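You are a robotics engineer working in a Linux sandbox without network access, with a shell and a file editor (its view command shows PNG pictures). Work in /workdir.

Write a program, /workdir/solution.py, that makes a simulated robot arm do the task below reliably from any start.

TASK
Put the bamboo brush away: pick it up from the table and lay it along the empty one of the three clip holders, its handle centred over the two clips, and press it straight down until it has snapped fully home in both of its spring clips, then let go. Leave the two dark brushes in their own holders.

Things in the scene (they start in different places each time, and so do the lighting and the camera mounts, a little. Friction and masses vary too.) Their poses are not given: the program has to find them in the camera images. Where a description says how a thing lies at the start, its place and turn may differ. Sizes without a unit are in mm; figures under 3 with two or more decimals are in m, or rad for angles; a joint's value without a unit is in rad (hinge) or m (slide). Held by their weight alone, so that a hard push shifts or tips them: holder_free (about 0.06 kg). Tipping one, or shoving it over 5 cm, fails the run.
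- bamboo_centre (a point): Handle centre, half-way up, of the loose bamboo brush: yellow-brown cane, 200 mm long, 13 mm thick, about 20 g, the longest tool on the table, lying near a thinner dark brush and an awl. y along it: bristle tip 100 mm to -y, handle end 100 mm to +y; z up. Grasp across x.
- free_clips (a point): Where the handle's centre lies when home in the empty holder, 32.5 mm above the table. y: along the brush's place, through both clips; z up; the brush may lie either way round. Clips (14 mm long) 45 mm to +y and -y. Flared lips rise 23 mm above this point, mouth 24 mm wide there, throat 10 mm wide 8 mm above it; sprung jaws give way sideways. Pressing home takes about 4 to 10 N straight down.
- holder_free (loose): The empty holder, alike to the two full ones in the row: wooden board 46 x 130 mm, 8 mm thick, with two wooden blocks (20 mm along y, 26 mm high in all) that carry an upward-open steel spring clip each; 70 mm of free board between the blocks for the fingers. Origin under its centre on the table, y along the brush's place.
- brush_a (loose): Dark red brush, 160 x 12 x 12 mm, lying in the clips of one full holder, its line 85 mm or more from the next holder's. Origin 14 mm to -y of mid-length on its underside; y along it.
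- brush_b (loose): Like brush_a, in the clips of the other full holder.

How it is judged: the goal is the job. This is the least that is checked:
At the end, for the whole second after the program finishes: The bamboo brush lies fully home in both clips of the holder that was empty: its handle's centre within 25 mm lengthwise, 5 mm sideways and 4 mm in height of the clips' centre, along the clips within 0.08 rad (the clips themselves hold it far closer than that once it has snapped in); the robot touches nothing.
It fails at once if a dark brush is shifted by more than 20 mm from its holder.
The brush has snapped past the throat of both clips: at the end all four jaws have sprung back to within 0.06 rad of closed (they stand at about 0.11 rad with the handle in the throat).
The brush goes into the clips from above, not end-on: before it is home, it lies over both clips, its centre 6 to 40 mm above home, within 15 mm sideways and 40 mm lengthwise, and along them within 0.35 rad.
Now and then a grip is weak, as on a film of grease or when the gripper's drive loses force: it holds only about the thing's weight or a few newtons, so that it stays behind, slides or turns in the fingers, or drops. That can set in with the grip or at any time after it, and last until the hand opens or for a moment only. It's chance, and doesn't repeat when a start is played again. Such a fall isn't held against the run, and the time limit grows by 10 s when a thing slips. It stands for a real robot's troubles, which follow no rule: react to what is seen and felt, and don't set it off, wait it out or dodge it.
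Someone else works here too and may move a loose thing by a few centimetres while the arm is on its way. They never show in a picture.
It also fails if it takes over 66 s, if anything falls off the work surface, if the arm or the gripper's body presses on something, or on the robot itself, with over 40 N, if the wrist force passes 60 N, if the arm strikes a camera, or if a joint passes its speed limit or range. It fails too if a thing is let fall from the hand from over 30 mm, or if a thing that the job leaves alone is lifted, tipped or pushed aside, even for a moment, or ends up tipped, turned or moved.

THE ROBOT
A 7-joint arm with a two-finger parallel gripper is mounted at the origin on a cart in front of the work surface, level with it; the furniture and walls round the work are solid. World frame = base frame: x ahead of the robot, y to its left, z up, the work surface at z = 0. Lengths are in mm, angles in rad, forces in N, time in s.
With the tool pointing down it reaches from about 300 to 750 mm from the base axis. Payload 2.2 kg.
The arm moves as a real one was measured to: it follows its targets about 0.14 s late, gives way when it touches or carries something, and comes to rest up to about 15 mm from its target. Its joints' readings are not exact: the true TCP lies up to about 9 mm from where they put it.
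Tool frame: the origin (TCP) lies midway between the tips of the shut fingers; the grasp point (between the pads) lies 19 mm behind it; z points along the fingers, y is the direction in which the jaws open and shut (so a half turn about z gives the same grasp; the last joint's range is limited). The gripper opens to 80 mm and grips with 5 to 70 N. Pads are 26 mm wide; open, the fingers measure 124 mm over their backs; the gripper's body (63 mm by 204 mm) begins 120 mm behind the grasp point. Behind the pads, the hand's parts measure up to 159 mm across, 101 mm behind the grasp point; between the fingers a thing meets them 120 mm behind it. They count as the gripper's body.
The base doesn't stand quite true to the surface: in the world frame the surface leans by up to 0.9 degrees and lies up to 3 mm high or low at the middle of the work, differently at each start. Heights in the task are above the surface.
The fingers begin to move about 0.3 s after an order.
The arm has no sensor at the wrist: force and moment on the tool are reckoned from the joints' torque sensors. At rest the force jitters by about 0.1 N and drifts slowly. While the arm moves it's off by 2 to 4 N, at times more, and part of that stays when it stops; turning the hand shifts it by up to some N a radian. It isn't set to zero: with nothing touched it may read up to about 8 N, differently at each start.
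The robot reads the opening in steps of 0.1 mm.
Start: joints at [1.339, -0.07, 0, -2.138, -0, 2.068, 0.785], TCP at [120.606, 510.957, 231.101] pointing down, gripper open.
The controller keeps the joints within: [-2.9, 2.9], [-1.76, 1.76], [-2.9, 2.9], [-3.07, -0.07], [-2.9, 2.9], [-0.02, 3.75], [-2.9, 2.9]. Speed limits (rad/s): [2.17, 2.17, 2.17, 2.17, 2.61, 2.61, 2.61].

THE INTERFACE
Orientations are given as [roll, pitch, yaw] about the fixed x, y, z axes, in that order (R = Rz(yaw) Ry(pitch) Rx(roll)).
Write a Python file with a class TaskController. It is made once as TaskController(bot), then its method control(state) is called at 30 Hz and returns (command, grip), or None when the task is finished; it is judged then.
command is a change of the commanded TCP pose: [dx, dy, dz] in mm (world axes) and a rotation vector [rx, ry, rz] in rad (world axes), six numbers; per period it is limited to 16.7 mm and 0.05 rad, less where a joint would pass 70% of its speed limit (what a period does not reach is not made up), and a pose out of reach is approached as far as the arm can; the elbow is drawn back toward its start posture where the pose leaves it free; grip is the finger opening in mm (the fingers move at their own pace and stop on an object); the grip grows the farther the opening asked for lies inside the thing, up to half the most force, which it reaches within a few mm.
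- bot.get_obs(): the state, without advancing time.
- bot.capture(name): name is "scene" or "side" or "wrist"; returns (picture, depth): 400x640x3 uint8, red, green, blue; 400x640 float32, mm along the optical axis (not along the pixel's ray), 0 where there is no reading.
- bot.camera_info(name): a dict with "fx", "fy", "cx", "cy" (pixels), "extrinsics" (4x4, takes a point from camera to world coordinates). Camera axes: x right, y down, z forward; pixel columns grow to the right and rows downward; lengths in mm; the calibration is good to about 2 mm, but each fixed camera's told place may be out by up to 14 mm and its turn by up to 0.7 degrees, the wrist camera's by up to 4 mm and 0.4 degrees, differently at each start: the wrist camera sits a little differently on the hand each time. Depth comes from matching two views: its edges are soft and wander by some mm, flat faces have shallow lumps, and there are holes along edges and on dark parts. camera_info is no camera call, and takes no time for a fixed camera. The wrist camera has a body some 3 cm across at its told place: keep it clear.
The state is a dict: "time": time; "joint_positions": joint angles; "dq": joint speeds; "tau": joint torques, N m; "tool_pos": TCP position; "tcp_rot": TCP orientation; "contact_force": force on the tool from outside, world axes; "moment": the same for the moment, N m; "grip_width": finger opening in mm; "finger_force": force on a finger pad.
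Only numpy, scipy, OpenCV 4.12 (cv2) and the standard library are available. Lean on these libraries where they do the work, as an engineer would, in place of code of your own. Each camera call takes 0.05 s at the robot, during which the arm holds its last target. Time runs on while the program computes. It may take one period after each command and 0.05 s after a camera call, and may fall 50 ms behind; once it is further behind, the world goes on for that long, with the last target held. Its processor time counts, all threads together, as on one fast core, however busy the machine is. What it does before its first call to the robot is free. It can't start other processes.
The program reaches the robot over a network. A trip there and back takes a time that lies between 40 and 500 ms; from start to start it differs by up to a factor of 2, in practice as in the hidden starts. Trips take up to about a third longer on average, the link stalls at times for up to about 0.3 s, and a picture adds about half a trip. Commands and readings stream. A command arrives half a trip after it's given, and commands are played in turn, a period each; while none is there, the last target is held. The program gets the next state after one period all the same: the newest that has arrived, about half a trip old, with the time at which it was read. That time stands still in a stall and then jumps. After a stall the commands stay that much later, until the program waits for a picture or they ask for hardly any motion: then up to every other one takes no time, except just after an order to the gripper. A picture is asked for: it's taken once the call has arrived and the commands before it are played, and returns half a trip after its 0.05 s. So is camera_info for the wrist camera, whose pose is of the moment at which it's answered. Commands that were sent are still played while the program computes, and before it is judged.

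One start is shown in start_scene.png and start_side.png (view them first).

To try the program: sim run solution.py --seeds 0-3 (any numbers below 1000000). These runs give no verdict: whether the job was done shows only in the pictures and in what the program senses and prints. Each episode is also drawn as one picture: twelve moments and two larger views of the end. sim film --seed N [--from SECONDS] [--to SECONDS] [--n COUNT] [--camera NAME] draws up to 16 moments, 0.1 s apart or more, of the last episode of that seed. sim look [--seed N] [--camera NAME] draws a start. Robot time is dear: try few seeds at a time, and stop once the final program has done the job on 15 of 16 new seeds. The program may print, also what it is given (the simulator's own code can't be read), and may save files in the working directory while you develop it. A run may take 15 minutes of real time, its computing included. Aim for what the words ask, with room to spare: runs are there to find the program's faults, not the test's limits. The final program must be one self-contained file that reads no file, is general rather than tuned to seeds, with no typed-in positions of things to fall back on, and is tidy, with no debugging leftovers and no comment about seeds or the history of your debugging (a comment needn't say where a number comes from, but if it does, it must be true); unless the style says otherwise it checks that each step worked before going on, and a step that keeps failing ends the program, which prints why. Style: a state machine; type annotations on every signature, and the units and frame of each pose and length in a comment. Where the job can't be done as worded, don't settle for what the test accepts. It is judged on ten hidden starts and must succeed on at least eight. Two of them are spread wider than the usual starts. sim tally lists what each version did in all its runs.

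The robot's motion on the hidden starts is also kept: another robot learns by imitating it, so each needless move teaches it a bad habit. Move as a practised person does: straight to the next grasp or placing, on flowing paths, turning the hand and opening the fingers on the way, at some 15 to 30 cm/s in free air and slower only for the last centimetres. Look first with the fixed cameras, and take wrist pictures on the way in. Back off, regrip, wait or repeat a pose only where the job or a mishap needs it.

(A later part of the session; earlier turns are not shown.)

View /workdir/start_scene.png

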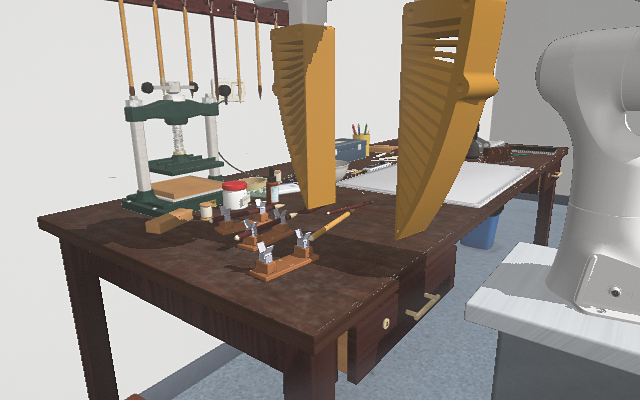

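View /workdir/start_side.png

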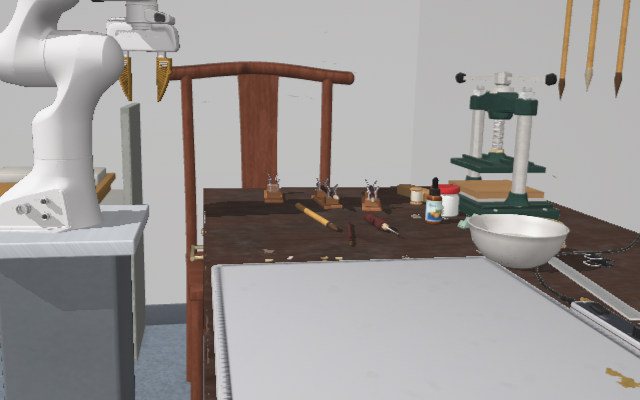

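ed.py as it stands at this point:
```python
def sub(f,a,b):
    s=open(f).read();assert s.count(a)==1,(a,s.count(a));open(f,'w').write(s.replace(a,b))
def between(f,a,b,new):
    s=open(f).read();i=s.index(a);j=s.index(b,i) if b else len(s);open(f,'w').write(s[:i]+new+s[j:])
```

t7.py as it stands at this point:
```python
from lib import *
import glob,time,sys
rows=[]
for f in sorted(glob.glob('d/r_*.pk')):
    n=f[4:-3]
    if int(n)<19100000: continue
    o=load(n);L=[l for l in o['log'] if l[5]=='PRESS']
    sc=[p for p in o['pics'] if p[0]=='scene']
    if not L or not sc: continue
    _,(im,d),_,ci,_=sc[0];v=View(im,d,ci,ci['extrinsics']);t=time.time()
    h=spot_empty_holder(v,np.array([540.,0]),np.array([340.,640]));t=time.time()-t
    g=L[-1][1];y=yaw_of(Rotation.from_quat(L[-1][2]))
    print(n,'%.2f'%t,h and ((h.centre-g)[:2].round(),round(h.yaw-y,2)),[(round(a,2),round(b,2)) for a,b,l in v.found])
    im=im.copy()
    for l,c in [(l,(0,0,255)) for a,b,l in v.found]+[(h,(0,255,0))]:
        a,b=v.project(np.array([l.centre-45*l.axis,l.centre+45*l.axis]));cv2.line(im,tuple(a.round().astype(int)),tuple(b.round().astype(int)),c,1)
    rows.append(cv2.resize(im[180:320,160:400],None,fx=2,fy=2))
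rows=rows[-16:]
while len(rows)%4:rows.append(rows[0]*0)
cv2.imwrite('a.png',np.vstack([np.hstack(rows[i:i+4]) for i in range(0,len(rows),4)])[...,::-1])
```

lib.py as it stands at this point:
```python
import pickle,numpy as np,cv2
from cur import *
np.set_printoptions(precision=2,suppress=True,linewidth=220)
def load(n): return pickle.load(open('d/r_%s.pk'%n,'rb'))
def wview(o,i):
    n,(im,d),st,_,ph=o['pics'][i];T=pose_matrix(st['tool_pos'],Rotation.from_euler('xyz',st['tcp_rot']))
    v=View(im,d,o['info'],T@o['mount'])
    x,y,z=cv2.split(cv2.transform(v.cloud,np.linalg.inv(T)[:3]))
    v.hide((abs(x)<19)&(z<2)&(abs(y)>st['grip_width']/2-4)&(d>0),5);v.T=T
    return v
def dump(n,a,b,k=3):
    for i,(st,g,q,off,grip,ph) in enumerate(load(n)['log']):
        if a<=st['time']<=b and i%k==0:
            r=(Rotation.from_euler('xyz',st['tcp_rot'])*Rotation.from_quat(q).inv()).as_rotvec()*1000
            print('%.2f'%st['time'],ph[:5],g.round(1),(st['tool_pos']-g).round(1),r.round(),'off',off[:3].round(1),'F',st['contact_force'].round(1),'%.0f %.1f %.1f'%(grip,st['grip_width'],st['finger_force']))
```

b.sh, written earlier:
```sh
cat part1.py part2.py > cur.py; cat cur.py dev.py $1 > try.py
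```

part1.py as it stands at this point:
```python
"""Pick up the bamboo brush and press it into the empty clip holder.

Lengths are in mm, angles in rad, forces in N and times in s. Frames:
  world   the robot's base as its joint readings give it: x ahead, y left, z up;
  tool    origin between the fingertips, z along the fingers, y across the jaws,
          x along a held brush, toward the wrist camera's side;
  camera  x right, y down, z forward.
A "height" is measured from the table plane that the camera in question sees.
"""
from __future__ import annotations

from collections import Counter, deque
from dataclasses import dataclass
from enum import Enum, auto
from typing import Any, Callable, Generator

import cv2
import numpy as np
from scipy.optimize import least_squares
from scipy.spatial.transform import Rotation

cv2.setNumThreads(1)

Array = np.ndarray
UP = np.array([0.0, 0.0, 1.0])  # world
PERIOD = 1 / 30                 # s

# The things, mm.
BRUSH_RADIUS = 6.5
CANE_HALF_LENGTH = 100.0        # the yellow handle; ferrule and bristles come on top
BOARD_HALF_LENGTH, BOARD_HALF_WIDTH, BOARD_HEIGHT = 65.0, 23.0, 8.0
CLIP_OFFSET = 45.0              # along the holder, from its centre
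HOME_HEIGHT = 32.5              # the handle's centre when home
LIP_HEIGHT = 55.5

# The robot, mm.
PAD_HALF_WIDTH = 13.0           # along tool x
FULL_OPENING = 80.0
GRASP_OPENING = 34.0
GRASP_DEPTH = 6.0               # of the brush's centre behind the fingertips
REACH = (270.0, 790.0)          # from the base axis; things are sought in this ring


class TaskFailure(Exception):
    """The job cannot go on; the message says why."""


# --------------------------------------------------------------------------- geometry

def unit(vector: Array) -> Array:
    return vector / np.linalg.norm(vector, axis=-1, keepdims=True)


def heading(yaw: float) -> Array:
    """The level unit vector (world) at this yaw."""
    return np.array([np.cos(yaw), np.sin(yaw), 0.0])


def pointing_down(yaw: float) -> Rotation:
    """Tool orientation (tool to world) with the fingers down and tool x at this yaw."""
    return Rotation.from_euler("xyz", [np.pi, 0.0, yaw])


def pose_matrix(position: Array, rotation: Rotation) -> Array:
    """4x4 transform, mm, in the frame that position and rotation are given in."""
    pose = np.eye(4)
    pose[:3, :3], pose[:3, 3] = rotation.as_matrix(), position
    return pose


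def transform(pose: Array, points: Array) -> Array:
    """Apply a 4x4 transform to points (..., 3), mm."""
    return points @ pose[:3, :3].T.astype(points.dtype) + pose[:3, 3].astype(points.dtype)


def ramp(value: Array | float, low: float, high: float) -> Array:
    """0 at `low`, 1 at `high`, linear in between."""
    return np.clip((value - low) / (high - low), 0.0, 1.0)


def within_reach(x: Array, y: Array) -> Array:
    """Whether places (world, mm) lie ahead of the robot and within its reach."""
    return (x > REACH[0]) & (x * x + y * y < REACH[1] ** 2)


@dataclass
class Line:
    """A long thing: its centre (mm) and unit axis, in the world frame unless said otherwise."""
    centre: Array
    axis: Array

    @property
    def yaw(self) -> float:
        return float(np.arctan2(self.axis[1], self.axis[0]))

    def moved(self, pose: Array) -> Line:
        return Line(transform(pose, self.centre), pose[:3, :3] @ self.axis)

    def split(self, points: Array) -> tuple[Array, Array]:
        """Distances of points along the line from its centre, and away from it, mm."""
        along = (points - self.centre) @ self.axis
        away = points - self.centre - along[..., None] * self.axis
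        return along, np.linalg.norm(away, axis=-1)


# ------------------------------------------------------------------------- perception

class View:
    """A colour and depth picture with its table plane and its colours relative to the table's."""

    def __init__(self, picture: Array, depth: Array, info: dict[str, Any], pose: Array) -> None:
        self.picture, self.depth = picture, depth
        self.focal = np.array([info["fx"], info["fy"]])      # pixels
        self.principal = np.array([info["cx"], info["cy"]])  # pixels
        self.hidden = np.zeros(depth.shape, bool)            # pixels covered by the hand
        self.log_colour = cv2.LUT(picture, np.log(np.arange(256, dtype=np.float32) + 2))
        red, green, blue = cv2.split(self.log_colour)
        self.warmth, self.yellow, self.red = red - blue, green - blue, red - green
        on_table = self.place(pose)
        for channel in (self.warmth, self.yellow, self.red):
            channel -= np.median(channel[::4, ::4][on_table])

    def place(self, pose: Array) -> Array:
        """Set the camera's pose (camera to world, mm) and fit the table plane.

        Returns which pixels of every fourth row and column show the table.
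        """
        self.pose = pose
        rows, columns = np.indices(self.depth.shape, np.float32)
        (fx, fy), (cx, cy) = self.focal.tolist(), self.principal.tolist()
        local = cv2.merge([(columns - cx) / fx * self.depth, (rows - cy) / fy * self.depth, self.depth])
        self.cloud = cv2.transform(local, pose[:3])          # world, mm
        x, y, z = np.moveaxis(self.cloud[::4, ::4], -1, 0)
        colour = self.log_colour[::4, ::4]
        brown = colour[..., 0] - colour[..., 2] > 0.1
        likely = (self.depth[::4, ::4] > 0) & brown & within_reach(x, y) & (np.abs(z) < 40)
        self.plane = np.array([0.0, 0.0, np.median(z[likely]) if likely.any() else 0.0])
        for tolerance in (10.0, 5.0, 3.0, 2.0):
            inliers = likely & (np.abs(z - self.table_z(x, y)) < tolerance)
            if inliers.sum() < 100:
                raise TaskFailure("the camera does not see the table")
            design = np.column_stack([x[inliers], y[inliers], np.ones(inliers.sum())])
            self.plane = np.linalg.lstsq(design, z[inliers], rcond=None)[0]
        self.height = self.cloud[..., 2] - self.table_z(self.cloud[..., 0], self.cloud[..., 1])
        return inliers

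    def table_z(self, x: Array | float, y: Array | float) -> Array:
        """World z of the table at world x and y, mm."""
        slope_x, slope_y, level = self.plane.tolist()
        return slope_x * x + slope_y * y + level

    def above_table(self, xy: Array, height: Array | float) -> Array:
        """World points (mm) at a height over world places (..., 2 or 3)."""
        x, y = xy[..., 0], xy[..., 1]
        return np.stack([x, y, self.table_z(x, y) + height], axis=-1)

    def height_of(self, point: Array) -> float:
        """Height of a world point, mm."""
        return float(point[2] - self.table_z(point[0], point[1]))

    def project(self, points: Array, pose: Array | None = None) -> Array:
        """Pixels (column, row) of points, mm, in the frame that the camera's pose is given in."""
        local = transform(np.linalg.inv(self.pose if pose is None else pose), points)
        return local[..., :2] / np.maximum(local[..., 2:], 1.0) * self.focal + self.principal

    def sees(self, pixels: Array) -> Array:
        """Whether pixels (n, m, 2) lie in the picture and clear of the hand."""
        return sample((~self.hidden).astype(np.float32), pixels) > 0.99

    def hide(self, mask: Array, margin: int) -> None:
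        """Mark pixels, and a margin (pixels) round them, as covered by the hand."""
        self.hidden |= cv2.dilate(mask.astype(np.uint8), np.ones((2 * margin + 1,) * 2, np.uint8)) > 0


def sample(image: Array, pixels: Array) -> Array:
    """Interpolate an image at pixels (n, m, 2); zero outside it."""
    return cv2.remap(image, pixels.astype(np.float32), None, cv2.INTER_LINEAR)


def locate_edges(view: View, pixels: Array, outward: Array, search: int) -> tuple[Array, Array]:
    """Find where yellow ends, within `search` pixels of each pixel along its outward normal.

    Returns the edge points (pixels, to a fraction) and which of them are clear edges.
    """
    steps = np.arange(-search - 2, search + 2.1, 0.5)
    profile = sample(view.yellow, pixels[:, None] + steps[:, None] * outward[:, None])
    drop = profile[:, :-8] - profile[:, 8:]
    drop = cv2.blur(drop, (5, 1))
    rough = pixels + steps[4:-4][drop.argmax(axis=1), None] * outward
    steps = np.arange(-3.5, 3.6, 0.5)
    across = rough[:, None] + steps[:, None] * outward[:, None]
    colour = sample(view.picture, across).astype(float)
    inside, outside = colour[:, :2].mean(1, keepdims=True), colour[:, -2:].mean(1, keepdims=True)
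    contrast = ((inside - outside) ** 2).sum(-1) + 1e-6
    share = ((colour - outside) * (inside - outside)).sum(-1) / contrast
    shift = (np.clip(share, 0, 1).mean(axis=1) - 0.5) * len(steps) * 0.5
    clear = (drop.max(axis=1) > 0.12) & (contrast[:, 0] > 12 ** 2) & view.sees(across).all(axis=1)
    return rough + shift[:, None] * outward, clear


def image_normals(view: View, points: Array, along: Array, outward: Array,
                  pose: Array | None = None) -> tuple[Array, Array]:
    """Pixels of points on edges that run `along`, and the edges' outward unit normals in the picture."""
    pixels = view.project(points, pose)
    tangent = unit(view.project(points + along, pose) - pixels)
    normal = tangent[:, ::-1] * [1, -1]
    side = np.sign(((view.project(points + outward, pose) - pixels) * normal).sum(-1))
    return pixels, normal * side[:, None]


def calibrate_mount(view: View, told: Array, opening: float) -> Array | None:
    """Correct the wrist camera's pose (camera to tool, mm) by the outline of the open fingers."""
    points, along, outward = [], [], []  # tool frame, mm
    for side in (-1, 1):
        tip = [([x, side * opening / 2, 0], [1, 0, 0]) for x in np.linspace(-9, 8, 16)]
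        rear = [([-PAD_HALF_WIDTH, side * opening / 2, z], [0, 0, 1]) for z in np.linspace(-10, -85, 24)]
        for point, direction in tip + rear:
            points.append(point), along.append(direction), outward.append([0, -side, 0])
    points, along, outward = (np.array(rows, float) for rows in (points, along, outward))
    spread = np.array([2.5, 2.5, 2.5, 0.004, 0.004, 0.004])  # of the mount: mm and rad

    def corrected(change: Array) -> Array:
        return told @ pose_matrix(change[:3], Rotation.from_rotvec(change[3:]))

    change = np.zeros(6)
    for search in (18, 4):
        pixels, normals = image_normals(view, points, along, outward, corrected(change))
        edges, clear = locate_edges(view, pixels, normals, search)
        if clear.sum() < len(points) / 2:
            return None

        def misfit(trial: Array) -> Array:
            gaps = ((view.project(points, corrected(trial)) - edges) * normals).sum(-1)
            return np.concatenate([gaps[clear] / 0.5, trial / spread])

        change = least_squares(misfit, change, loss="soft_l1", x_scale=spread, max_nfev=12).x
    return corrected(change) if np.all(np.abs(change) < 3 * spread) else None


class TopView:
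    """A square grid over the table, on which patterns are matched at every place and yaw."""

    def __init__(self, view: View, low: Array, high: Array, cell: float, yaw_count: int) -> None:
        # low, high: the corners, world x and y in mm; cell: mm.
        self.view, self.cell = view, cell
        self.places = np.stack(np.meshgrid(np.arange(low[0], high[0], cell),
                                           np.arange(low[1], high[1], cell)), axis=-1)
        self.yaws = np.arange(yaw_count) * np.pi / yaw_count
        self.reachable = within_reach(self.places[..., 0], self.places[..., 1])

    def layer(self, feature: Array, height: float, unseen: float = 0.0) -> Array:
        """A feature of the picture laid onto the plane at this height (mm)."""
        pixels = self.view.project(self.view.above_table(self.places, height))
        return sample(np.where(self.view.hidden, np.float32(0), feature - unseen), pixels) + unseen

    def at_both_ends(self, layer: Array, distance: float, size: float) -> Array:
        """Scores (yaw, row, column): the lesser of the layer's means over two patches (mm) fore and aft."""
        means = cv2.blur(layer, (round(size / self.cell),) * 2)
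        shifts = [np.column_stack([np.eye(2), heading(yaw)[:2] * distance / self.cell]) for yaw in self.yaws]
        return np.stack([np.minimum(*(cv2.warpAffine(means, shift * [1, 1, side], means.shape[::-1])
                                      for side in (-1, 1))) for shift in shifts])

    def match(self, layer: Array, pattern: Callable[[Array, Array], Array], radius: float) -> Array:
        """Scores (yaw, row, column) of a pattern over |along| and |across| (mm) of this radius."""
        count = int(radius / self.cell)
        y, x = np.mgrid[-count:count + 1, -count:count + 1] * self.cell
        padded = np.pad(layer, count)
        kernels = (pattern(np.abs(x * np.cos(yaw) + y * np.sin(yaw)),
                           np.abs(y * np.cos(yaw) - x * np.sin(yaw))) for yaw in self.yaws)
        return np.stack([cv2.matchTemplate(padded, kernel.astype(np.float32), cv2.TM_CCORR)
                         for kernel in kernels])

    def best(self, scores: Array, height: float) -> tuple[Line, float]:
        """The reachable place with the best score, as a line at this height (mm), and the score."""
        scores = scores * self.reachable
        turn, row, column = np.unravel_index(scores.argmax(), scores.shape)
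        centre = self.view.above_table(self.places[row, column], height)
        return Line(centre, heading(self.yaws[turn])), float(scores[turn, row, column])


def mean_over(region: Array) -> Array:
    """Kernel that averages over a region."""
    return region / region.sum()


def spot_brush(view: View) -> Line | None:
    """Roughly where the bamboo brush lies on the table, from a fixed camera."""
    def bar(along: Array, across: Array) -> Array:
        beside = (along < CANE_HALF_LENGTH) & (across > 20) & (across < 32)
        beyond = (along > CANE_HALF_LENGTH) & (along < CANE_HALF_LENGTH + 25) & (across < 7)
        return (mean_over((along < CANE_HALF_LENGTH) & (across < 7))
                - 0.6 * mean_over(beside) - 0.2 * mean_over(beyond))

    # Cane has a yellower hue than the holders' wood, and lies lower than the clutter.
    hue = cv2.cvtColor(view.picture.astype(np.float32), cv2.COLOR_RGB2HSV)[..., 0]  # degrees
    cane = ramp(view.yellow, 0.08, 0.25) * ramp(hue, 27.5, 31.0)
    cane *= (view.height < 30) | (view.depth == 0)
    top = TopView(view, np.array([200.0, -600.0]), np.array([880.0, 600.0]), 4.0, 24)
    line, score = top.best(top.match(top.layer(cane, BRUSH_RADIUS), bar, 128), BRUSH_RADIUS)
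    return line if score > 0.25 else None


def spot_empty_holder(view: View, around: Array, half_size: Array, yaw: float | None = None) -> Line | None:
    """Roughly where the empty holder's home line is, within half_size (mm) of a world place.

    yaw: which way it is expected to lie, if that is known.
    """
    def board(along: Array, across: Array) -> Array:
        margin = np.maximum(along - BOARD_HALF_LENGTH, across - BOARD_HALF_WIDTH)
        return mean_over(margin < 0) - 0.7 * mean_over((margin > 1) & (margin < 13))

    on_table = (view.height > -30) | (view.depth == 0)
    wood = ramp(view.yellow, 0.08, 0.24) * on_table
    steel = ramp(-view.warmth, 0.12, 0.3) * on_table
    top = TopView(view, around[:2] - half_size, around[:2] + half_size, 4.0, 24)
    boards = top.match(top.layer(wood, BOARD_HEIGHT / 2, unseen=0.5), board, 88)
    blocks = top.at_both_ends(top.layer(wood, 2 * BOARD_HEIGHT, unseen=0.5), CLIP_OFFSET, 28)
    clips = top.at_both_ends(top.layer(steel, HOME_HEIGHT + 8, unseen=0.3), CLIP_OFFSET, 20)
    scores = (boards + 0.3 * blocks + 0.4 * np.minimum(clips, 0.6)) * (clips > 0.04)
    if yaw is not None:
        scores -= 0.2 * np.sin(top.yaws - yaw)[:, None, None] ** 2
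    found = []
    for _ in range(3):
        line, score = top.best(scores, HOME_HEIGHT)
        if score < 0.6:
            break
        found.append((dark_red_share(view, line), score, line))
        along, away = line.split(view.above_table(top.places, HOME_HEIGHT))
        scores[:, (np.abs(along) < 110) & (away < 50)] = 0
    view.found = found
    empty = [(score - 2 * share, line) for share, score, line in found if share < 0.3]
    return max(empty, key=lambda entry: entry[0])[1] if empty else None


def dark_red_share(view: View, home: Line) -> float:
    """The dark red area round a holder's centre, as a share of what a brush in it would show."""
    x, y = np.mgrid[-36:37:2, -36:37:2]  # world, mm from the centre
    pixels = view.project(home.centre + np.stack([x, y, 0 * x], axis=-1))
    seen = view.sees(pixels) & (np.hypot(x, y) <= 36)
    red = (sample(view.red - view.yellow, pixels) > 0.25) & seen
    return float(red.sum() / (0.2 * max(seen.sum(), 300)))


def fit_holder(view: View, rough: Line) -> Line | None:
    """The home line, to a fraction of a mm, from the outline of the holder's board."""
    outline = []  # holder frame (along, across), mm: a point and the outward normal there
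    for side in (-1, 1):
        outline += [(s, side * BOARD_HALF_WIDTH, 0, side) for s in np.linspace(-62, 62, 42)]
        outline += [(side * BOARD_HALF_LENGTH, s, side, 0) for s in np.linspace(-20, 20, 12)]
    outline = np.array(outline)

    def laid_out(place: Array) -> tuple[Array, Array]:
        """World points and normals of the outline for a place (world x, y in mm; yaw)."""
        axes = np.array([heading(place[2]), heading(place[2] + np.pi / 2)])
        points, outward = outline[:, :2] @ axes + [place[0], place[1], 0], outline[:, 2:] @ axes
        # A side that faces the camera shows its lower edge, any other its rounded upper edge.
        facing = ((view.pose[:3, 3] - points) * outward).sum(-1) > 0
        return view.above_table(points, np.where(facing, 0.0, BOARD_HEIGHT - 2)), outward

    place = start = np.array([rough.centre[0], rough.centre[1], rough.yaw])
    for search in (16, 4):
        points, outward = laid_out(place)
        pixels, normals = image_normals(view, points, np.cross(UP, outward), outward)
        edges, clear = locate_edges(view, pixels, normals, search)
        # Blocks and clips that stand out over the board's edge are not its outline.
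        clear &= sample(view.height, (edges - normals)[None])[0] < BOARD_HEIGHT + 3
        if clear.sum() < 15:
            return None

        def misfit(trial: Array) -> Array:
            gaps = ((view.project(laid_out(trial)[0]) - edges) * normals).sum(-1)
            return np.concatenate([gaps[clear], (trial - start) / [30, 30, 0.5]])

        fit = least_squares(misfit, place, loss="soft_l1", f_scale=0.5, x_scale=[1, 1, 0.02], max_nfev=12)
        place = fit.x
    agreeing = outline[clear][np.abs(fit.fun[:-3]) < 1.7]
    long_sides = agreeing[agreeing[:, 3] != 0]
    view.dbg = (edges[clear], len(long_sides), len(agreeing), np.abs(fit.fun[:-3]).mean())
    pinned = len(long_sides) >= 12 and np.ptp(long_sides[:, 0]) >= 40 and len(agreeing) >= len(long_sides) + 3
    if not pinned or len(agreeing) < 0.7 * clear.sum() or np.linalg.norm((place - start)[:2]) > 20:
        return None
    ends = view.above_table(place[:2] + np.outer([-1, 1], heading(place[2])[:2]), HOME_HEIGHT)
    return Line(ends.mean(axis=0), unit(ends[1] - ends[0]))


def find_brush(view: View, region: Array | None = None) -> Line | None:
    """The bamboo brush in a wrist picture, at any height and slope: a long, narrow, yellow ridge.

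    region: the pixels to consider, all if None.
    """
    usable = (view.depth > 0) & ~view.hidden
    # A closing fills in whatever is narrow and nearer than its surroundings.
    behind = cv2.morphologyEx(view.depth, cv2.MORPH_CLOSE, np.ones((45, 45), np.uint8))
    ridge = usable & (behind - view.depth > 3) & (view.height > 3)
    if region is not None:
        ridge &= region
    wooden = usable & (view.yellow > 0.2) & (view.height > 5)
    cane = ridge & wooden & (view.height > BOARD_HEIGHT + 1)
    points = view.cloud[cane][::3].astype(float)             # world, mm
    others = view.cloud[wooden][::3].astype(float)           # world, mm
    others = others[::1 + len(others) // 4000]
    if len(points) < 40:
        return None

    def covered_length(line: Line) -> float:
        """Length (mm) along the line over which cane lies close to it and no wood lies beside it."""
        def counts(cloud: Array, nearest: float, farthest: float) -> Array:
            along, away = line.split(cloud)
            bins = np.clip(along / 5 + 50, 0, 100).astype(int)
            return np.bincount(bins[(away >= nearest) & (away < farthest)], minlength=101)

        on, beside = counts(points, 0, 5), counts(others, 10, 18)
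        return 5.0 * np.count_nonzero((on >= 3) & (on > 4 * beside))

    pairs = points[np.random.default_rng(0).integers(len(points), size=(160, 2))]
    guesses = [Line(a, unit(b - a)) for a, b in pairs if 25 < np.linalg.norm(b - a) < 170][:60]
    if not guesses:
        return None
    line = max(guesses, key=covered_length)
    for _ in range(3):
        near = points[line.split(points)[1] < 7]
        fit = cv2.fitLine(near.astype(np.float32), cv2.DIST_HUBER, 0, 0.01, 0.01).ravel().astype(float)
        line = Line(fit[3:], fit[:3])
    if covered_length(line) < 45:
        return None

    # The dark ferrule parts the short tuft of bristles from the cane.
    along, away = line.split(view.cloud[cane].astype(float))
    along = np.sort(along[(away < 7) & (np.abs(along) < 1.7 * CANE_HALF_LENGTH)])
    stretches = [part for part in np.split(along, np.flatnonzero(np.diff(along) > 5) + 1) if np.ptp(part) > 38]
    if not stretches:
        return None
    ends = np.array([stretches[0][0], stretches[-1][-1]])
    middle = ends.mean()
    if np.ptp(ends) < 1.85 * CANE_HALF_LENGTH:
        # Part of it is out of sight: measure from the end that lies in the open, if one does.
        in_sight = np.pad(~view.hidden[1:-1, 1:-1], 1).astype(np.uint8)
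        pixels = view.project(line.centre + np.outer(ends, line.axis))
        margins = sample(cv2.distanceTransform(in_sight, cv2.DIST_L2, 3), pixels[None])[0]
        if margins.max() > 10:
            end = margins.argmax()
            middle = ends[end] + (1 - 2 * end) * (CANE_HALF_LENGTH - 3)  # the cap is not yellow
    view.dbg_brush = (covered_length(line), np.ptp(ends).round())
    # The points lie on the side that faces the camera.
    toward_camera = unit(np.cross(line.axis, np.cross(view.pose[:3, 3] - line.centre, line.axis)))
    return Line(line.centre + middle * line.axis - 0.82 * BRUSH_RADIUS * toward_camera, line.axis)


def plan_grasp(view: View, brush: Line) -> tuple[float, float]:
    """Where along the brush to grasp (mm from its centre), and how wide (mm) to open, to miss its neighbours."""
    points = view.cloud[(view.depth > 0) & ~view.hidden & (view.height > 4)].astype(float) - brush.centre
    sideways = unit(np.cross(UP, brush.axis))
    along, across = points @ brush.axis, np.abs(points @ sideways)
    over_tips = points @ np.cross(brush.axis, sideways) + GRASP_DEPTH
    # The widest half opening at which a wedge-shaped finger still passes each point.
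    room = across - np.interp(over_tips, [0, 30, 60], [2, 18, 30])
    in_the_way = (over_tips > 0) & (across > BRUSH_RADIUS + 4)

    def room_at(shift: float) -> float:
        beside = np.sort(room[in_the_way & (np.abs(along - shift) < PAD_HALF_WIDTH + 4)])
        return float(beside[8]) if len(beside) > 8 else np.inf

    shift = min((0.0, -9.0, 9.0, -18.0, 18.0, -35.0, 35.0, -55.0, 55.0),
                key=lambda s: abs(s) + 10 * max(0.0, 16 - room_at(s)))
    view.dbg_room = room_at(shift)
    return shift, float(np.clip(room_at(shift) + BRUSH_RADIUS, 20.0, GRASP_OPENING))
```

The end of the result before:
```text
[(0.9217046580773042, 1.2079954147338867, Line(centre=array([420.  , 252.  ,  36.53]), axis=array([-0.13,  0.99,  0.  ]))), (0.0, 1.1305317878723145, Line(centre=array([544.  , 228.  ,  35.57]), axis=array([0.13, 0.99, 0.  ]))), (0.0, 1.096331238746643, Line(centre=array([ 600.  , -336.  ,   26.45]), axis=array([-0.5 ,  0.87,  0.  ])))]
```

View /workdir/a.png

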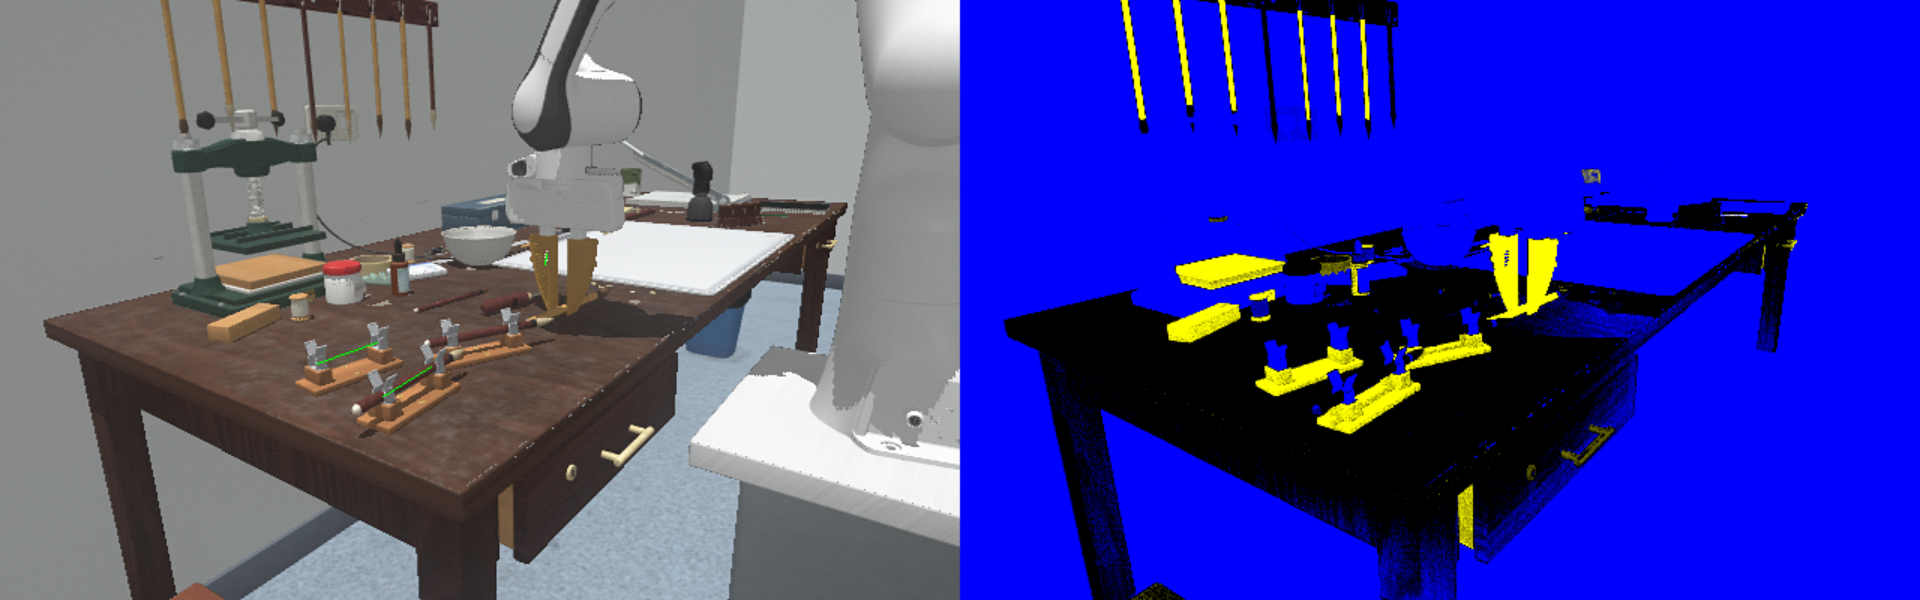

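```bash
cd /workdir; python3 - <<'E'
from ed import *
sub('part1.py','''    on_table = (view.height > -30) | (view.depth == 0)
    wood = ramp(view.yellow, 0.08, 0.24) * on_table
    steel = ramp(-view.warmth, 0.12, 0.3) * on_table
''','''    height = np.where(view.depth > 0, view.height, 0.0)
    wood = ramp(view.yellow, 0.08, 0.24) * ((height > -30) & (height < 40))
    steel = ramp(-view.warmth, 0.12, 0.3) * ((height > -30) & (height < 90))
''')
E
cat > hA.py <<'E'
def HOOK(s,st,r):
    if s.phase is Phase.CARRY and not hasattr(s,'t0') and np.linalg.norm((s.arm.goal-s.home.centre)[:2])<190: s.t0=st['time']
    if hasattr(s,'t0') and st['time']<s.t0+.3: return r[0],18.
    return r
E
cat > hB.py <<'E'
def HOOK(s,st,r):
    if s.phase is Phase.RELEASE: s.off=True
    if s.phase is Phase.PRESS and not hasattr(s,'off') and s.arm.goal[2]-s.home.centre[2]<24: return r[0],12.75
    return r
E
cat > hC.py <<'E'
_pg=plan_grasp;_n=[]
def plan_grasp(v,b):
    _n.append(1);s,o=_pg(v,b);return (45. if len(_n)==1 else s),o
E
cat > hD.py <<'E'
_pg=plan_grasp;_n=[]
def plan_grasp(v,b):
    _n.append(1);s,o=_pg(v,b);return (22. if len(_n)==1 else s),o
def HOOK(s,st,r):
    if s.phase is Phase.CARRY and not hasattr(s,'t0'): s.t0=st['time']
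    if hasattr(s,'t0') and st['time']<s.t0+.4: return r[0],12.85
    return r
E
sh b.sh; python3 t7.py | cut -c1-110; i=11; for h in A B C D; do cat cur.py dev.py h$h.py > try$h.py; sim run try$h.py --seeds $i; i=$((i+1)); done
```

```text
19147866 0.39 (array([-14.,  -5.]), 0.02) [(0.92, 1.21), (0.0, 1.13), (1.43, 0.92)]
19152208 0.17 (array([-8., 13.]), -0.03) [(1.38, 1.24), (0.0, 1.22), (0.58, 1.0)]
19154462 0.16 (array([-14.,   9.]), -0.0) [(0.0, 1.27), (1.93, 1.23), (1.7, 1.22)]
19166960 0.12 (array([-12.,   8.]), -0.0) [(0.0, 1.29), (0.89, 1.25), (1.39, 1.11)]
19818313 0.18 (array([ 6., 15.]), 0.05) [(1.33, 1.24), (1.55, 1.24), (0.0, 1.15)]
19818833 0.17 (array([ 1., 12.]), 0.07) [(1.17, 1.34), (1.68, 1.24), (0.0, 1.21)]
19821309 0.15 (array([-19.,   7.]), -0.04) [(1.32, 1.14), (1.57, 1.05), (0.0, 0.87)]
19827452 0.17 (array([ 4., -2.]), 0.05) [(0.0, 1.25), (1.56, 0.92), (0.0, 0.76)]
19847318 0.15 (array([-8.,  9.]), 0.11) [(0.76, 1.21), (0.0, 1.09), (0.74, 1.0)]
19849726 0.14 (array([-19.,  12.]), 0.05) [(1.65, 1.26), (0.0, 1.26), (1.79, 1.22)]
seed 11: ran (26.2 s, 0.38 s of it while the program computed)
  peaks (forces smoothed over 0.04 s; joint_speed as a share of its limit): {'wrist_N': 17.55, 'joint_speed': 0.35}
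  printed:
    0.0 SURVEY w80.5 f0 | brush [ 552.  -168.     6.5] 1.309 0.000
    0.8 APPROACH w80.5 f0
    4.7 GRASP w80.0 f0 | brush [ 551.4 -187.5    4.5] 1.250 -0.004 | b230.0 193.0 room 43.3 fit [] found []
    7.7 CARRY w10.9 f19 | home [444.  228.   25.2] 1.440 0.000 | held [-0.   0.  -3.1] 0.000 0.000
    11.0 s: the brush slipped out of the fingers; going to SEARCH.
    10.4 SEARCH w0.5 f0 | brush [451.4 170.2   2.4] 1.440 0.000 | b room -1 fit [] found []
    12.5 GRASP w80.0 f0 | brush [455.9 120.3   3. ] 1.089 -0.001 | b225.0 193.0 room inf fit [] found []
    16.9 CARRY w10.7 f35 | home [444.  228.   25.2] 1.440 0.000 | held [-0.   0.  -4.3] 0.000 0.000
    18.4 ALIGN w10.7 f35 | home [454.6 224.   28. ] 1.424 -0.007 | held [ 0.5  0.  -4.4] -0.000 -0.001 | seen [ 0.5  0.4 -4.4] -0.011 -0.001 | b75.0 75.0 room -1 fit [41.   50.    0.17] found [(0.0, 0.89), (0.88, 0.87)]
    20.2 PRESS w10.7 f35 | home [454.5 224.4  28.4] 1.426 -0.006 | held [ 0.5  0.  -4.6] -0.000 -0.000 | seen [ 0.5  0.3 -4.6] -0.009 -0.000 | b75.0 75.0 room -1 fit [44.   49.    0.44] found []
    22.5 RELEASE w10.7 f35 | press 31.95 -0.29
    The brush is home in both clips (24.6 s).
    24.1 RELEASE w34.0 f0 | brush [457.9 224.2  28.6] 1.450 -0.006 | home [457.3 223.9  28.3] 1.426 -0.006 | final 0.41 [-1.65  0.51] [0.29 0.34] | b135.0 142.0 room -1 fit [64.  71.   0.3] found []
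    /workdir/d/r_20083937.pk mount True [ 4.72 -0.81  0.39]
seed 11 drawn, picture: /workdir/pics/film_24_11.png
1 run
seed 12: ran (23.37 s, 0.35 s of it while the program computed)
  peaks (forces smoothed over 0.04 s; joint_speed as a share of its limit): {'wrist_N': 14.04, 'joint_speed': 0.3}
  printed:
    0.0 SURVEY w80.5 f0 | brush [ 592.  -100.     6.5] 1.178 0.000
    0.8 APPROACH w80.5 f0
    4.6 GRASP w80.0 f0 | brush [ 604.9 -124.4   11.2] 1.217 -0.002 | b225.0 194.0 room 104.6 fit [] found []
    7.7 CARRY w10.7 f35 | home [572.  224.   35.7] 1.571 0.000 | held [-0.   0.  -4.5] 0.000 0.000
    10.1 ALIGN w10.7 f35 | home [581.  213.7  34.4] 1.469 -0.010 | held [-3.2  0.  -5.6] 0.000 0.016 | seen [-3.2  0.1 -5.6] 0.001 0.016 | b75.0 72.0 room -1 fit [41.   50.    0.17] found [(0.0, 0.84), (0.87, 0.82)]
    12.0 PRESS w10.7 f35 | home [580.5 213.9  35.1] 1.470 -0.010 | held [-3.4 -0.  -5.7] 0.000 0.017 | seen [-3.4 -1.  -5.7] 0.018 0.017 | b70.0 72.0 room -1 fit [35.   40.    0.44] found []
    14.4 RELEASE w12.8 f2 | press 2.98 -8.07
    16.6 s: the brush is not home in both clips; going to GRASP.
    16.1 GRASP w34.0 f0 | brush [582.2 212.8  51.2] 1.476 -0.007 | home [581.2 213.3  35.1] 1.461 -0.010 | final -0.53 [-1.73 -0.38] [16.02 16.21] | b165.0 161.0 room 71.0 fit [59.   66.    0.37] found []
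    18.6 PRESS w12.3 f35 | held [ 0.   0.  -5.9] 0.000 0.000
    19.7 RELEASE w12.0 f35 | press 14.38 0.76
    The brush is home in both clips (21.9 s).
    21.3 RELEASE w34.0 f0 | brush [582.5 213.5  36.3] 1.472 -0.005 | home [582.1 213.3  35.1] 1.459 -0.009 | final 0.23 [-0.91  0.2 ] [1.04 1.41] | b130.0 147.0 room -1 fit [56.   62.    0.39] found []
    /workdir/d/r_20145497.pk mount True [ 0.36 -0.19  2.56]
seed 12 drawn, picture: /workdir/pics/film_25_12.png
1 run
seed 13: ran (29.05 s, 0.26 s of it while the program computed)
  peaks (forces smoothed over 0.04 s; joint_speed as a share of its limit): {'wrist_N': 16.02, 'joint_speed': 0.53}; upsets: ['bamboo was moved 32 mm at 3.6 s']
  printed:
    0.0 SURVEY w80.5 f0 | brush [ 608.  -140.     6.5] 1.833 0.000
    0.7 APPROACH w80.5 f0
    4.6 GRASP w80.0 f0 | brush [ 595.7 -178.5    8.7] 1.825 0.006 | b220.0 193.0 room 212.8 fit [] found []
    7.5 CARRY w10.6 f35 | home [632.   76.   38.7] 1.309 0.000 | held [-45.    0.   -6.2] 0.000 0.000
    9.9 s: the brush cannot be seen in the fingers; going to SET_DOWN.
    9.4 SET_DOWN w10.6 f35 | b room -1 fit [] found []
    14.5 SEARCH w16.2 f0 | brush [ 595.7 -178.5    8.7] 1.825 0.006
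    16.1 GRASP w80.0 f0 | brush [ 593.1 -185.8    9.7] 1.801 -0.003 | b220.0 193.0 room 80.0 fit [] found []
    19.4 CARRY w10.5 f35 | home [632.   76.   38.7] 1.309 0.000 | held [-0.   0.  -5.4] 0.000 0.000
    21.4 ALIGN w10.5 f35 | home [653.3  62.3  36.3] 1.488 -0.001 | held [-0.1 -0.  -5. ] 0.000 -0.002 | seen [-0.1 -0.4 -5. ] 0.004 -0.002 | b75.0 75.0 room -1 fit [57.  64.   0.3] found [(0.94, 1.13), (0.0, 0.84), (0.86, 0.78)]
    23.1 PRESS w10.5 f35 | home [653.   62.5  36.1] 1.495 -0.000 | held [-0.1  0.  -5.1] -0.000 0.000 | seen [-0.1  0.1 -5.1] -0.004 0.000 | b75.0 75.0 room -1 fit [39.   44.    0.17] found []
    25.5 RELEASE w10.6 f35 | press 29.03 -0.67
    The brush is home in both clips (27.5 s).
    27.1 RELEASE w34.0 f0 | brush [654.9  61.5  36. ] 1.514 0.003 | home [653.7  62.6  36.1] 1.488 -0.000 | final -1.02 [-2.49 -0.14] [-0.19  0.09] | b135.0 144.0 room -1 fit [61.   68.    0.25] found []
    /workdir/d/r_20216203.pk mount True [ 1.97 -1.76  1.47]
seed 13 drawn, picture: /workdir/pics/film_26_13.png
1 run
seed 14: ran (30.9 s, 0.59 s of it while the program computed)
  peaks (forces smoothed over 0.04 s; joint_speed as a share of its limit): {'wrist_N': 17.82, 'joint_speed': 0.33}
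  printed:
    0.0 SURVEY w80.5 f0 | brush [600.    0.    6.5] 1.571 0.000
    1.0 APPROACH w80.5 f0
    4.5 GRASP w80.0 f0 | brush [611.1 -20.5   9.8] 1.534 -0.003 | b230.0 193.0 room 140.7 fit [] found []
    7.9 CARRY w10.6 f35 | home [500.  184.   28.9] 1.702 0.000 | held [-22.    0.   -5.1] 0.000 0.000
    10.4 s: the brush has slid or turned in the fingers; going to SET_DOWN.
    9.8 SET_DOWN w10.6 f35 | held [-27.5  -0.   -6.4] 0.000 0.012 | seen [-27.5  -1.5  -6.4] 0.022 0.012 | b50.0 47.0 room -1 fit [] found []
    15.3 SEARCH w17.6 f0 | brush [611.1 -20.5   9.8] 1.534 -0.003
    16.9 GRASP w80.0 f0 | brush [608.2 -27.   10.6] 1.518 -0.010 | b225.0 193.0 room 137.3 fit [] found []
    20.7 CARRY w10.9 f17 | home [500.  184.   28.9] 1.702 0.000 | held [-0.   0.  -5.2] 0.000 0.000
    22.6 ALIGN w10.6 f35 | home [508.9 166.   34. ] 1.669 -0.010 | held [ 0.4  0.  -5.1] 0.000 -0.002 | seen [ 0.4  0.3 -5.1] 0.002 -0.002 | b75.0 75.0 room -1 fit [42.   51.    0.14] found [(0.86, 1.09), (0.0, 0.86), (0.82, 0.81)]
    24.5 PRESS w10.6 f35 | home [508.6 166.8  34.3] 1.671 -0.009 | held [ 0.4 -0.  -5.4] 0.000 0.003 | seen [ 0.4 -0.3 -5.4] 0.011 0.003 | b75.0 75.0 room -1 fit [44.   49.    0.43] found []
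    27.0 RELEASE w10.6 f35 | press 34.64 -0.59
    The brush is home in both clips (29.3 s).
    28.7 RELEASE w34.0 f0 | brush [508.7 166.4  34.4] 1.674 -0.008 | home [508.1 166.   34.2] 1.657 -0.008 | final 0.32 [-1.34  0.21] [0.14 0.18] | b135.0 148.0 room -1 fit [61.   68.    0.35] found []
    /workdir/d/r_20288895.pk mount True [ 3.6  -0.76  0.55]
seed 14 drawn, picture: /workdir/pics/film_27_14.png
1 run
```

```bash
cd /workdir; python3 - <<'E'
from lib import *
import glob
for f in sorted(glob.glob('d/r_*.pk')):
    L=load(f[4:-3])['log'];x=[round(l[0]['finger_force'],1) for l in L if l[5]=='GRASP' and l[0]['grip_width']>20 and l[0]['finger_force']>0]
    print(f,x[:8])
dump(20083937,6.1,7.8,3);print();dump(20145497,18.3,20.6,3);print();dump(20216203,12.8,15,4)
E
```

View /workdir/pics/film_25_12.png

```text
d/r_18086150.pk []
d/r_18088458.pk []
d/r_18282169.pk [0.2, 0.0, 0.0, 0.0, 0.0]
d/r_18294904.pk [0.0, 0.0, 0.0, 0.0, 0.0]
d/r_18423045.pk [0.0, 0.0, 0.0]
d/r_18428031.pk [0.0, 0.0, 0.0]
d/r_19147866.pk []
d/r_19152208.pk []
d/r_19154462.pk []
d/r_19166960.pk [0.2, 0.0]
d/r_19818313.pk [0.8, 0.9, 0.9]
d/r_19818833.pk []
d/r_19821309.pk [0.8, 0.1, 0.0, 0.0, 0.1]
d/r_19827452.pk []
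d/r_19847318.pk [0.7, 0.6, 0.6, 0.6]
d/r_19849726.pk [0.0, 1.9, 1.9, 1.2, 0.8, 0.9, 0.9]
d/r_20083937.pk [1.0, 3.4, 0.1, 0.2, 0.5, 0.0, 0.3, 0.5]
d/r_20145497.pk [0.0, 1.0, 0.0]
d/r_20216203.pk []
d/r_20288895.pk []
6.17 GRASP [ 551.4 -187.5    8.8] [-4.9  2.  39. ] [-4.  6. 28.] off [-2.   1.6 -2.1] F [-1.5  0.7 -0. ] 34 47.7 0.0
6.27 GRASP [ 551.4 -187.5    4.6] [-5.2 -0.2 34. ] [-5.  6. 23.] off [-2.4  1.5 -2.1] F [-2.7  0.5  0.8] 34 37.8 0.0
6.37 GRASP [ 551.4 -187.5    1.6] [-5.2 -1.2 28. ] [-6.  6. 21.] off [-2.7  1.4 -2.1] F [-1.3  0.1 -0. ] 34 34.4 0.0
6.47 GRASP [ 551.4 -187.5   -0.6] [-5.2 -1.2 21.5] [-6.  6. 21.] off [-3.   1.3 -2.1] F [-0.8  0.6 -1.7] 34 34.0 0.0
6.57 GRASP [ 551.4 -187.5   -1.5] [-5.3 -0.9 14.7] [-6.  7. 21.] off [-3.5  1.3 -2.1] F [-2.5  1.2 -0.5] 34 34.0 0.0
6.67 GRASP [ 551.4 -187.5   -1.5] [-5.4 -0.2  8.6] [-5.  8. 22.] off [-4.   1.2 -2.1] F [-2.6  1.  -1.4] 34 34.0 0.0
6.77 GRASP [ 551.4 -187.5   -1.5] [-4.9  0.3  4.5] [-3.  8. 22.] off [-4.7  1.3 -2.2] F [-2.   0.5 -2.4] 34 34.0 0.0
6.87 GRASP [ 551.4 -187.5   -1.5] [-3.5  0.5  2.4] [-0.  8. 22.] off [-4.9  1.4 -2.3] F [-4.9  2.2  3.7] 0 33.9 3.4
7.62 GRASP [ 551.4 -187.5   -1.5] [3.5 2.9 2.9] [ 9. -2. -6.] off [-4.9  1.4 -2.3] F [-0.9 -0.9  0.2] 0 20.7 0.5
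7.72 CARRY [ 551.4 -187.5   -0.8] [4.2 3.  2.2] [ 9. -3. -6.] off [-4.9  1.4 -2.3] F [-1.3  0.3  0.3] 0 10.9 18.5

18.35 GRASP [582.3 213.3  45.2] [0.6 0.7 0. ] [ 4.  6. -8.] off [-2.  -0.1 -2.8] F [-0.7  2.9 -0.3] 0 34.0 0.0
18.45 GRASP [582.3 213.3  45.2] [0.6 0.7 0. ] [ 4.  6. -8.] off [-2.  -0.1 -2.8] F [-0.8  2.8 -0.2] 0 30.0 0.0
18.55 GRASP [582.3 213.3  45.2] [0.6 0.6 0. ] [ 4.  6. -7.] off [-2.  -0.1 -2.8] F [-0.9  2.7 -0.3] 0 20.7 0.0
18.64 PRESS [582.1 213.3  44.5] [0.8 0.7 0.7] [ 4.  6. -7.] off [-2.  -0.1 -2.8] F [-0.2  2.6  1.1] 0 12.3 35.3
18.74 PRESS [581.6 213.3  41.6] [1.4 0.7 3.7] [5. 5. 5.] off [-2.  -0.1 -2.8] F [0.1 2.4 1.5] 0 12.2 35.0
18.84 PRESS [581.3 213.2  38.6] [1.6 0.7 6.6] [6. 5. 8.] off [-2.  -0.1 -2.8] F [0.1 2.5 1.5] 0 12.2 35.0
18.94 PRESS [581.2 213.2  35.6] [1.7 0.7 9.6] [6. 5. 8.] off [-2.  -0.1 -2.8] F [0.1 2.5 1.6] 0 12.2 35.0
19.05 PRESS [581.2 213.2  32.6] [ 1.7  0.7 12.6] [6. 5. 8.] off [-2.  -0.1 -2.8] F [0.2 2.4 1.6] 0 12.2 35.0
19.15 PRESS [581.2 213.2  29.6] [ 1.7  0.7 15.6] [5. 5. 8.] off [-2.  -0.1 -2.8] F [0.4 2.8 2.5] 0 12.2 35.0
19.24 PRESS [581.2 213.2  29.1] [ 1.5  0.8 15.6] [4. 5. 8.] off [-2.  -0.1 -2.8] F [-0.1  3.3  4.7] 0 12.2 35.0
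19.34 PRESS [581.2 213.2  29.1] [ 1.5  1.  14.1] [4. 4. 8.] off [-2.  -0.1 -2.8] F [0.6 3.5 6.7] 0 12.2 35.0
19.45 PRESS [581.2 213.2  29.1] [ 2.   1.3 12.2] [5. 2. 8.] off [-2.  -0.1 -2.8] F [ 0.9  2.4 10.9] 0 12.3 35.0
19.55 PRESS [581.2 213.2  29.1] [1.6 1.3 9.4] [4. 3. 8.] off [-2.  -0.1 -2.8] F [-1.9  2.2  5.4] 0 12.2 35.0
19.64 PRESS [581.2 213.2  29.1] [0.5 1.4 3.9] [4. 5. 8.] off [-2.  -0.1 -2.8] F [2.5 1.4 2. ] 0 12.2 35.0
19.74 RELEA [581.3 213.6  28.9] [-0.2  0.9 -0.8] [3. 7. 8.] off [-2.  -0.1 -2.8] F [0.5 1.8 9. ] 34 11.3 35.0
19.84 RELEA [581.3 214.2  28.6] [-0.6  0.4 -1. ] [3. 8. 8.] off [-2.  -0.1 -2.8] F [ 0.2  1.3 11.6] 34 11.1 35.0
19.94 RELEA [581.4 214.5  28.4] [-0.6  0.  -0.8] [3. 8. 8.] off [-2.  -0.1 -2.8] F [-0.1  1.3 12.6] 34 11.1 35.0
20.04 RELEA [581.4 214.5  28.4] [-0.6  0.  -0.9] [2. 8. 8.] off [-2.  -0.1 -2.8] F [-0.4  1.4 14.2] 34 11.1 35.0
20.14 RELEA [581.4 214.5  28.4] [-0.6  0.  -0.9] [2. 8. 8.] off [-2.  -0.1 -2.8] F [-0.5  1.3 14.2] 34 11.1 35.0
20.24 RELEA [581.4 214.5  28.4] [-0.4  0.2 -0.7] [3. 8. 8.] off [-2.  -0.1 -2.8] F [-0.6  1.2  9.1] 34 11.1 35.0
20.34 RELEA [581.4 214.5  28.4] [ 0.   0.3 -0.3] [3. 7. 8.] off [-2.  -0.1 -2.8] F [1.6 1.4 2.4] 34 12.4 7.0
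20.44 RELEA [581.4 214.5  32.4] [ 0.   0.4 -4.3] [3. 7. 8.] off [-2.  -0.1 -2.8] F [1.9 2.  0.6] 34 20.4 0.0
20.55 RELEA [581.4 214.5  42.4] [ -0.    0.6 -14.3] [3. 7. 8.] off [-2.  -0.1 -2.8] F [ 2.   2.7 -0.3] 34 30.7 0.0

12.93 SET_D [ 584.4 -134.9   27.9] [-0.3 -2.  28.2] [ -3.   5. -11.] off [-1.1  2.4 -3.7] F [-2.1  1.4  3.2] 0 10.6 35.0
13.06 SET_D [ 584.4 -134.9   19.9] [-0.3 -2.  28.2] [ -3.   5. -11.] off [-1.1  2.4 -3.7] F [-0.4  1.   3.2] 0 10.6 35.0
13.19 SET_D [ 584.4 -134.9   12.7] [-0.4 -2.  27.4] [ -3.   5. -11.] off [-1.1  2.4 -3.7] F [-0.7  0.2  1.7] 0 10.6 35.0
13.32 SET_D [ 584.4 -134.9    8. ] [-0.4 -2.  24.3] [ -3.   5. -11.] off [-1.1  2.4 -3.7] F [-0.1  0.7  1.2] 0 10.6 35.0
13.46 SET_D [ 584.4 -134.9    4.8] [-0.4 -2.  19.4] [ -3.   5. -11.] off [-1.1  2.4 -3.7] F [-0.8  2.   1.7] 0 10.6 35.0
13.59 SET_D [ 584.4 -134.9    3.9] [-0.5 -2.  12.8] [ -3.   5. -11.] off [-1.1  2.4 -3.7] F [-1.   0.9  1.1] 0 10.6 35.0
13.72 SET_D [ 584.4 -134.9    3.9] [-0.7 -1.9  6.6] [ -3.   6. -11.] off [-1.1  2.4 -3.7] F [-0.8  2.2  0.7] 0 10.6 35.0
13.86 SET_D [ 584.4 -134.9    3.9] [-0.9 -1.8  2.7] [ -2.   6. -11.] off [-1.1  2.4 -3.7] F [-0.1  2.   0.2] 34 10.6 35.0
13.99 SET_D [ 583.9 -136.     4.5] [-0.4 -0.6  0.3] [ -2.   6. -11.] off [-1.1  2.4 -3.7] F [-1.2  1.7  0.7] 34 10.6 35.0
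14.12 SET_D [ 583.5 -136.7    5. ] [ 0.   0.2 -0.3] [ -1.   6. -12.] off [-1.1  2.4 -3.7] F [-1.   1.2  1.2] 34 10.6 35.0
14.26 SET_D [ 583.5 -136.7    5. ] [ 0.1  0.3 -0.3] [ -1.   5. -12.] off [-1.1  2.4 -3.7] F [-0.8  1.1  0.9] 34 10.6 35.0
14.39 SET_D [ 583.5 -136.7    5. ] [-0.1 -0.2 -0.3] [ -0.   5. -13.] off [-1.1  2.4 -3.7] F [0.2 2.2 0.2] 34 10.6 35.0
14.53 SEARC [ 583.5 -136.7    5.7] [-0.3 -1.3 -1. ] [  0.   5. -15.] off [-1.1  2.4 -3.7] F [ 0.9  3.  -0.7] 34 16.2 0.0
14.66 SEARC [ 583.5 -136.7   15. ] [ -0.4  -1.7 -10.3] [  0.   5. -16.] off [-1.1  2.4 -3.7] F [ 1.5  2.1 -2. ] 34 28.8 0.0
14.79 SEARC [ 583.5 -136.7   35. ] [ -0.4  -1.5 -30.4] [  1.   5. -16.] off [-1.1  2.4 -3.7] F [ 1.3  1.2 -1.2] 34 33.7 0.0
14.93 SEARC [ 583.5 -136.7   65.7] [ -0.3  -1.2 -60.9] [  2.   5. -16.] off [-1.1  2.4 -3.7] F [ 0.4  1.8 -1.3] 80 33.9 0.0
```

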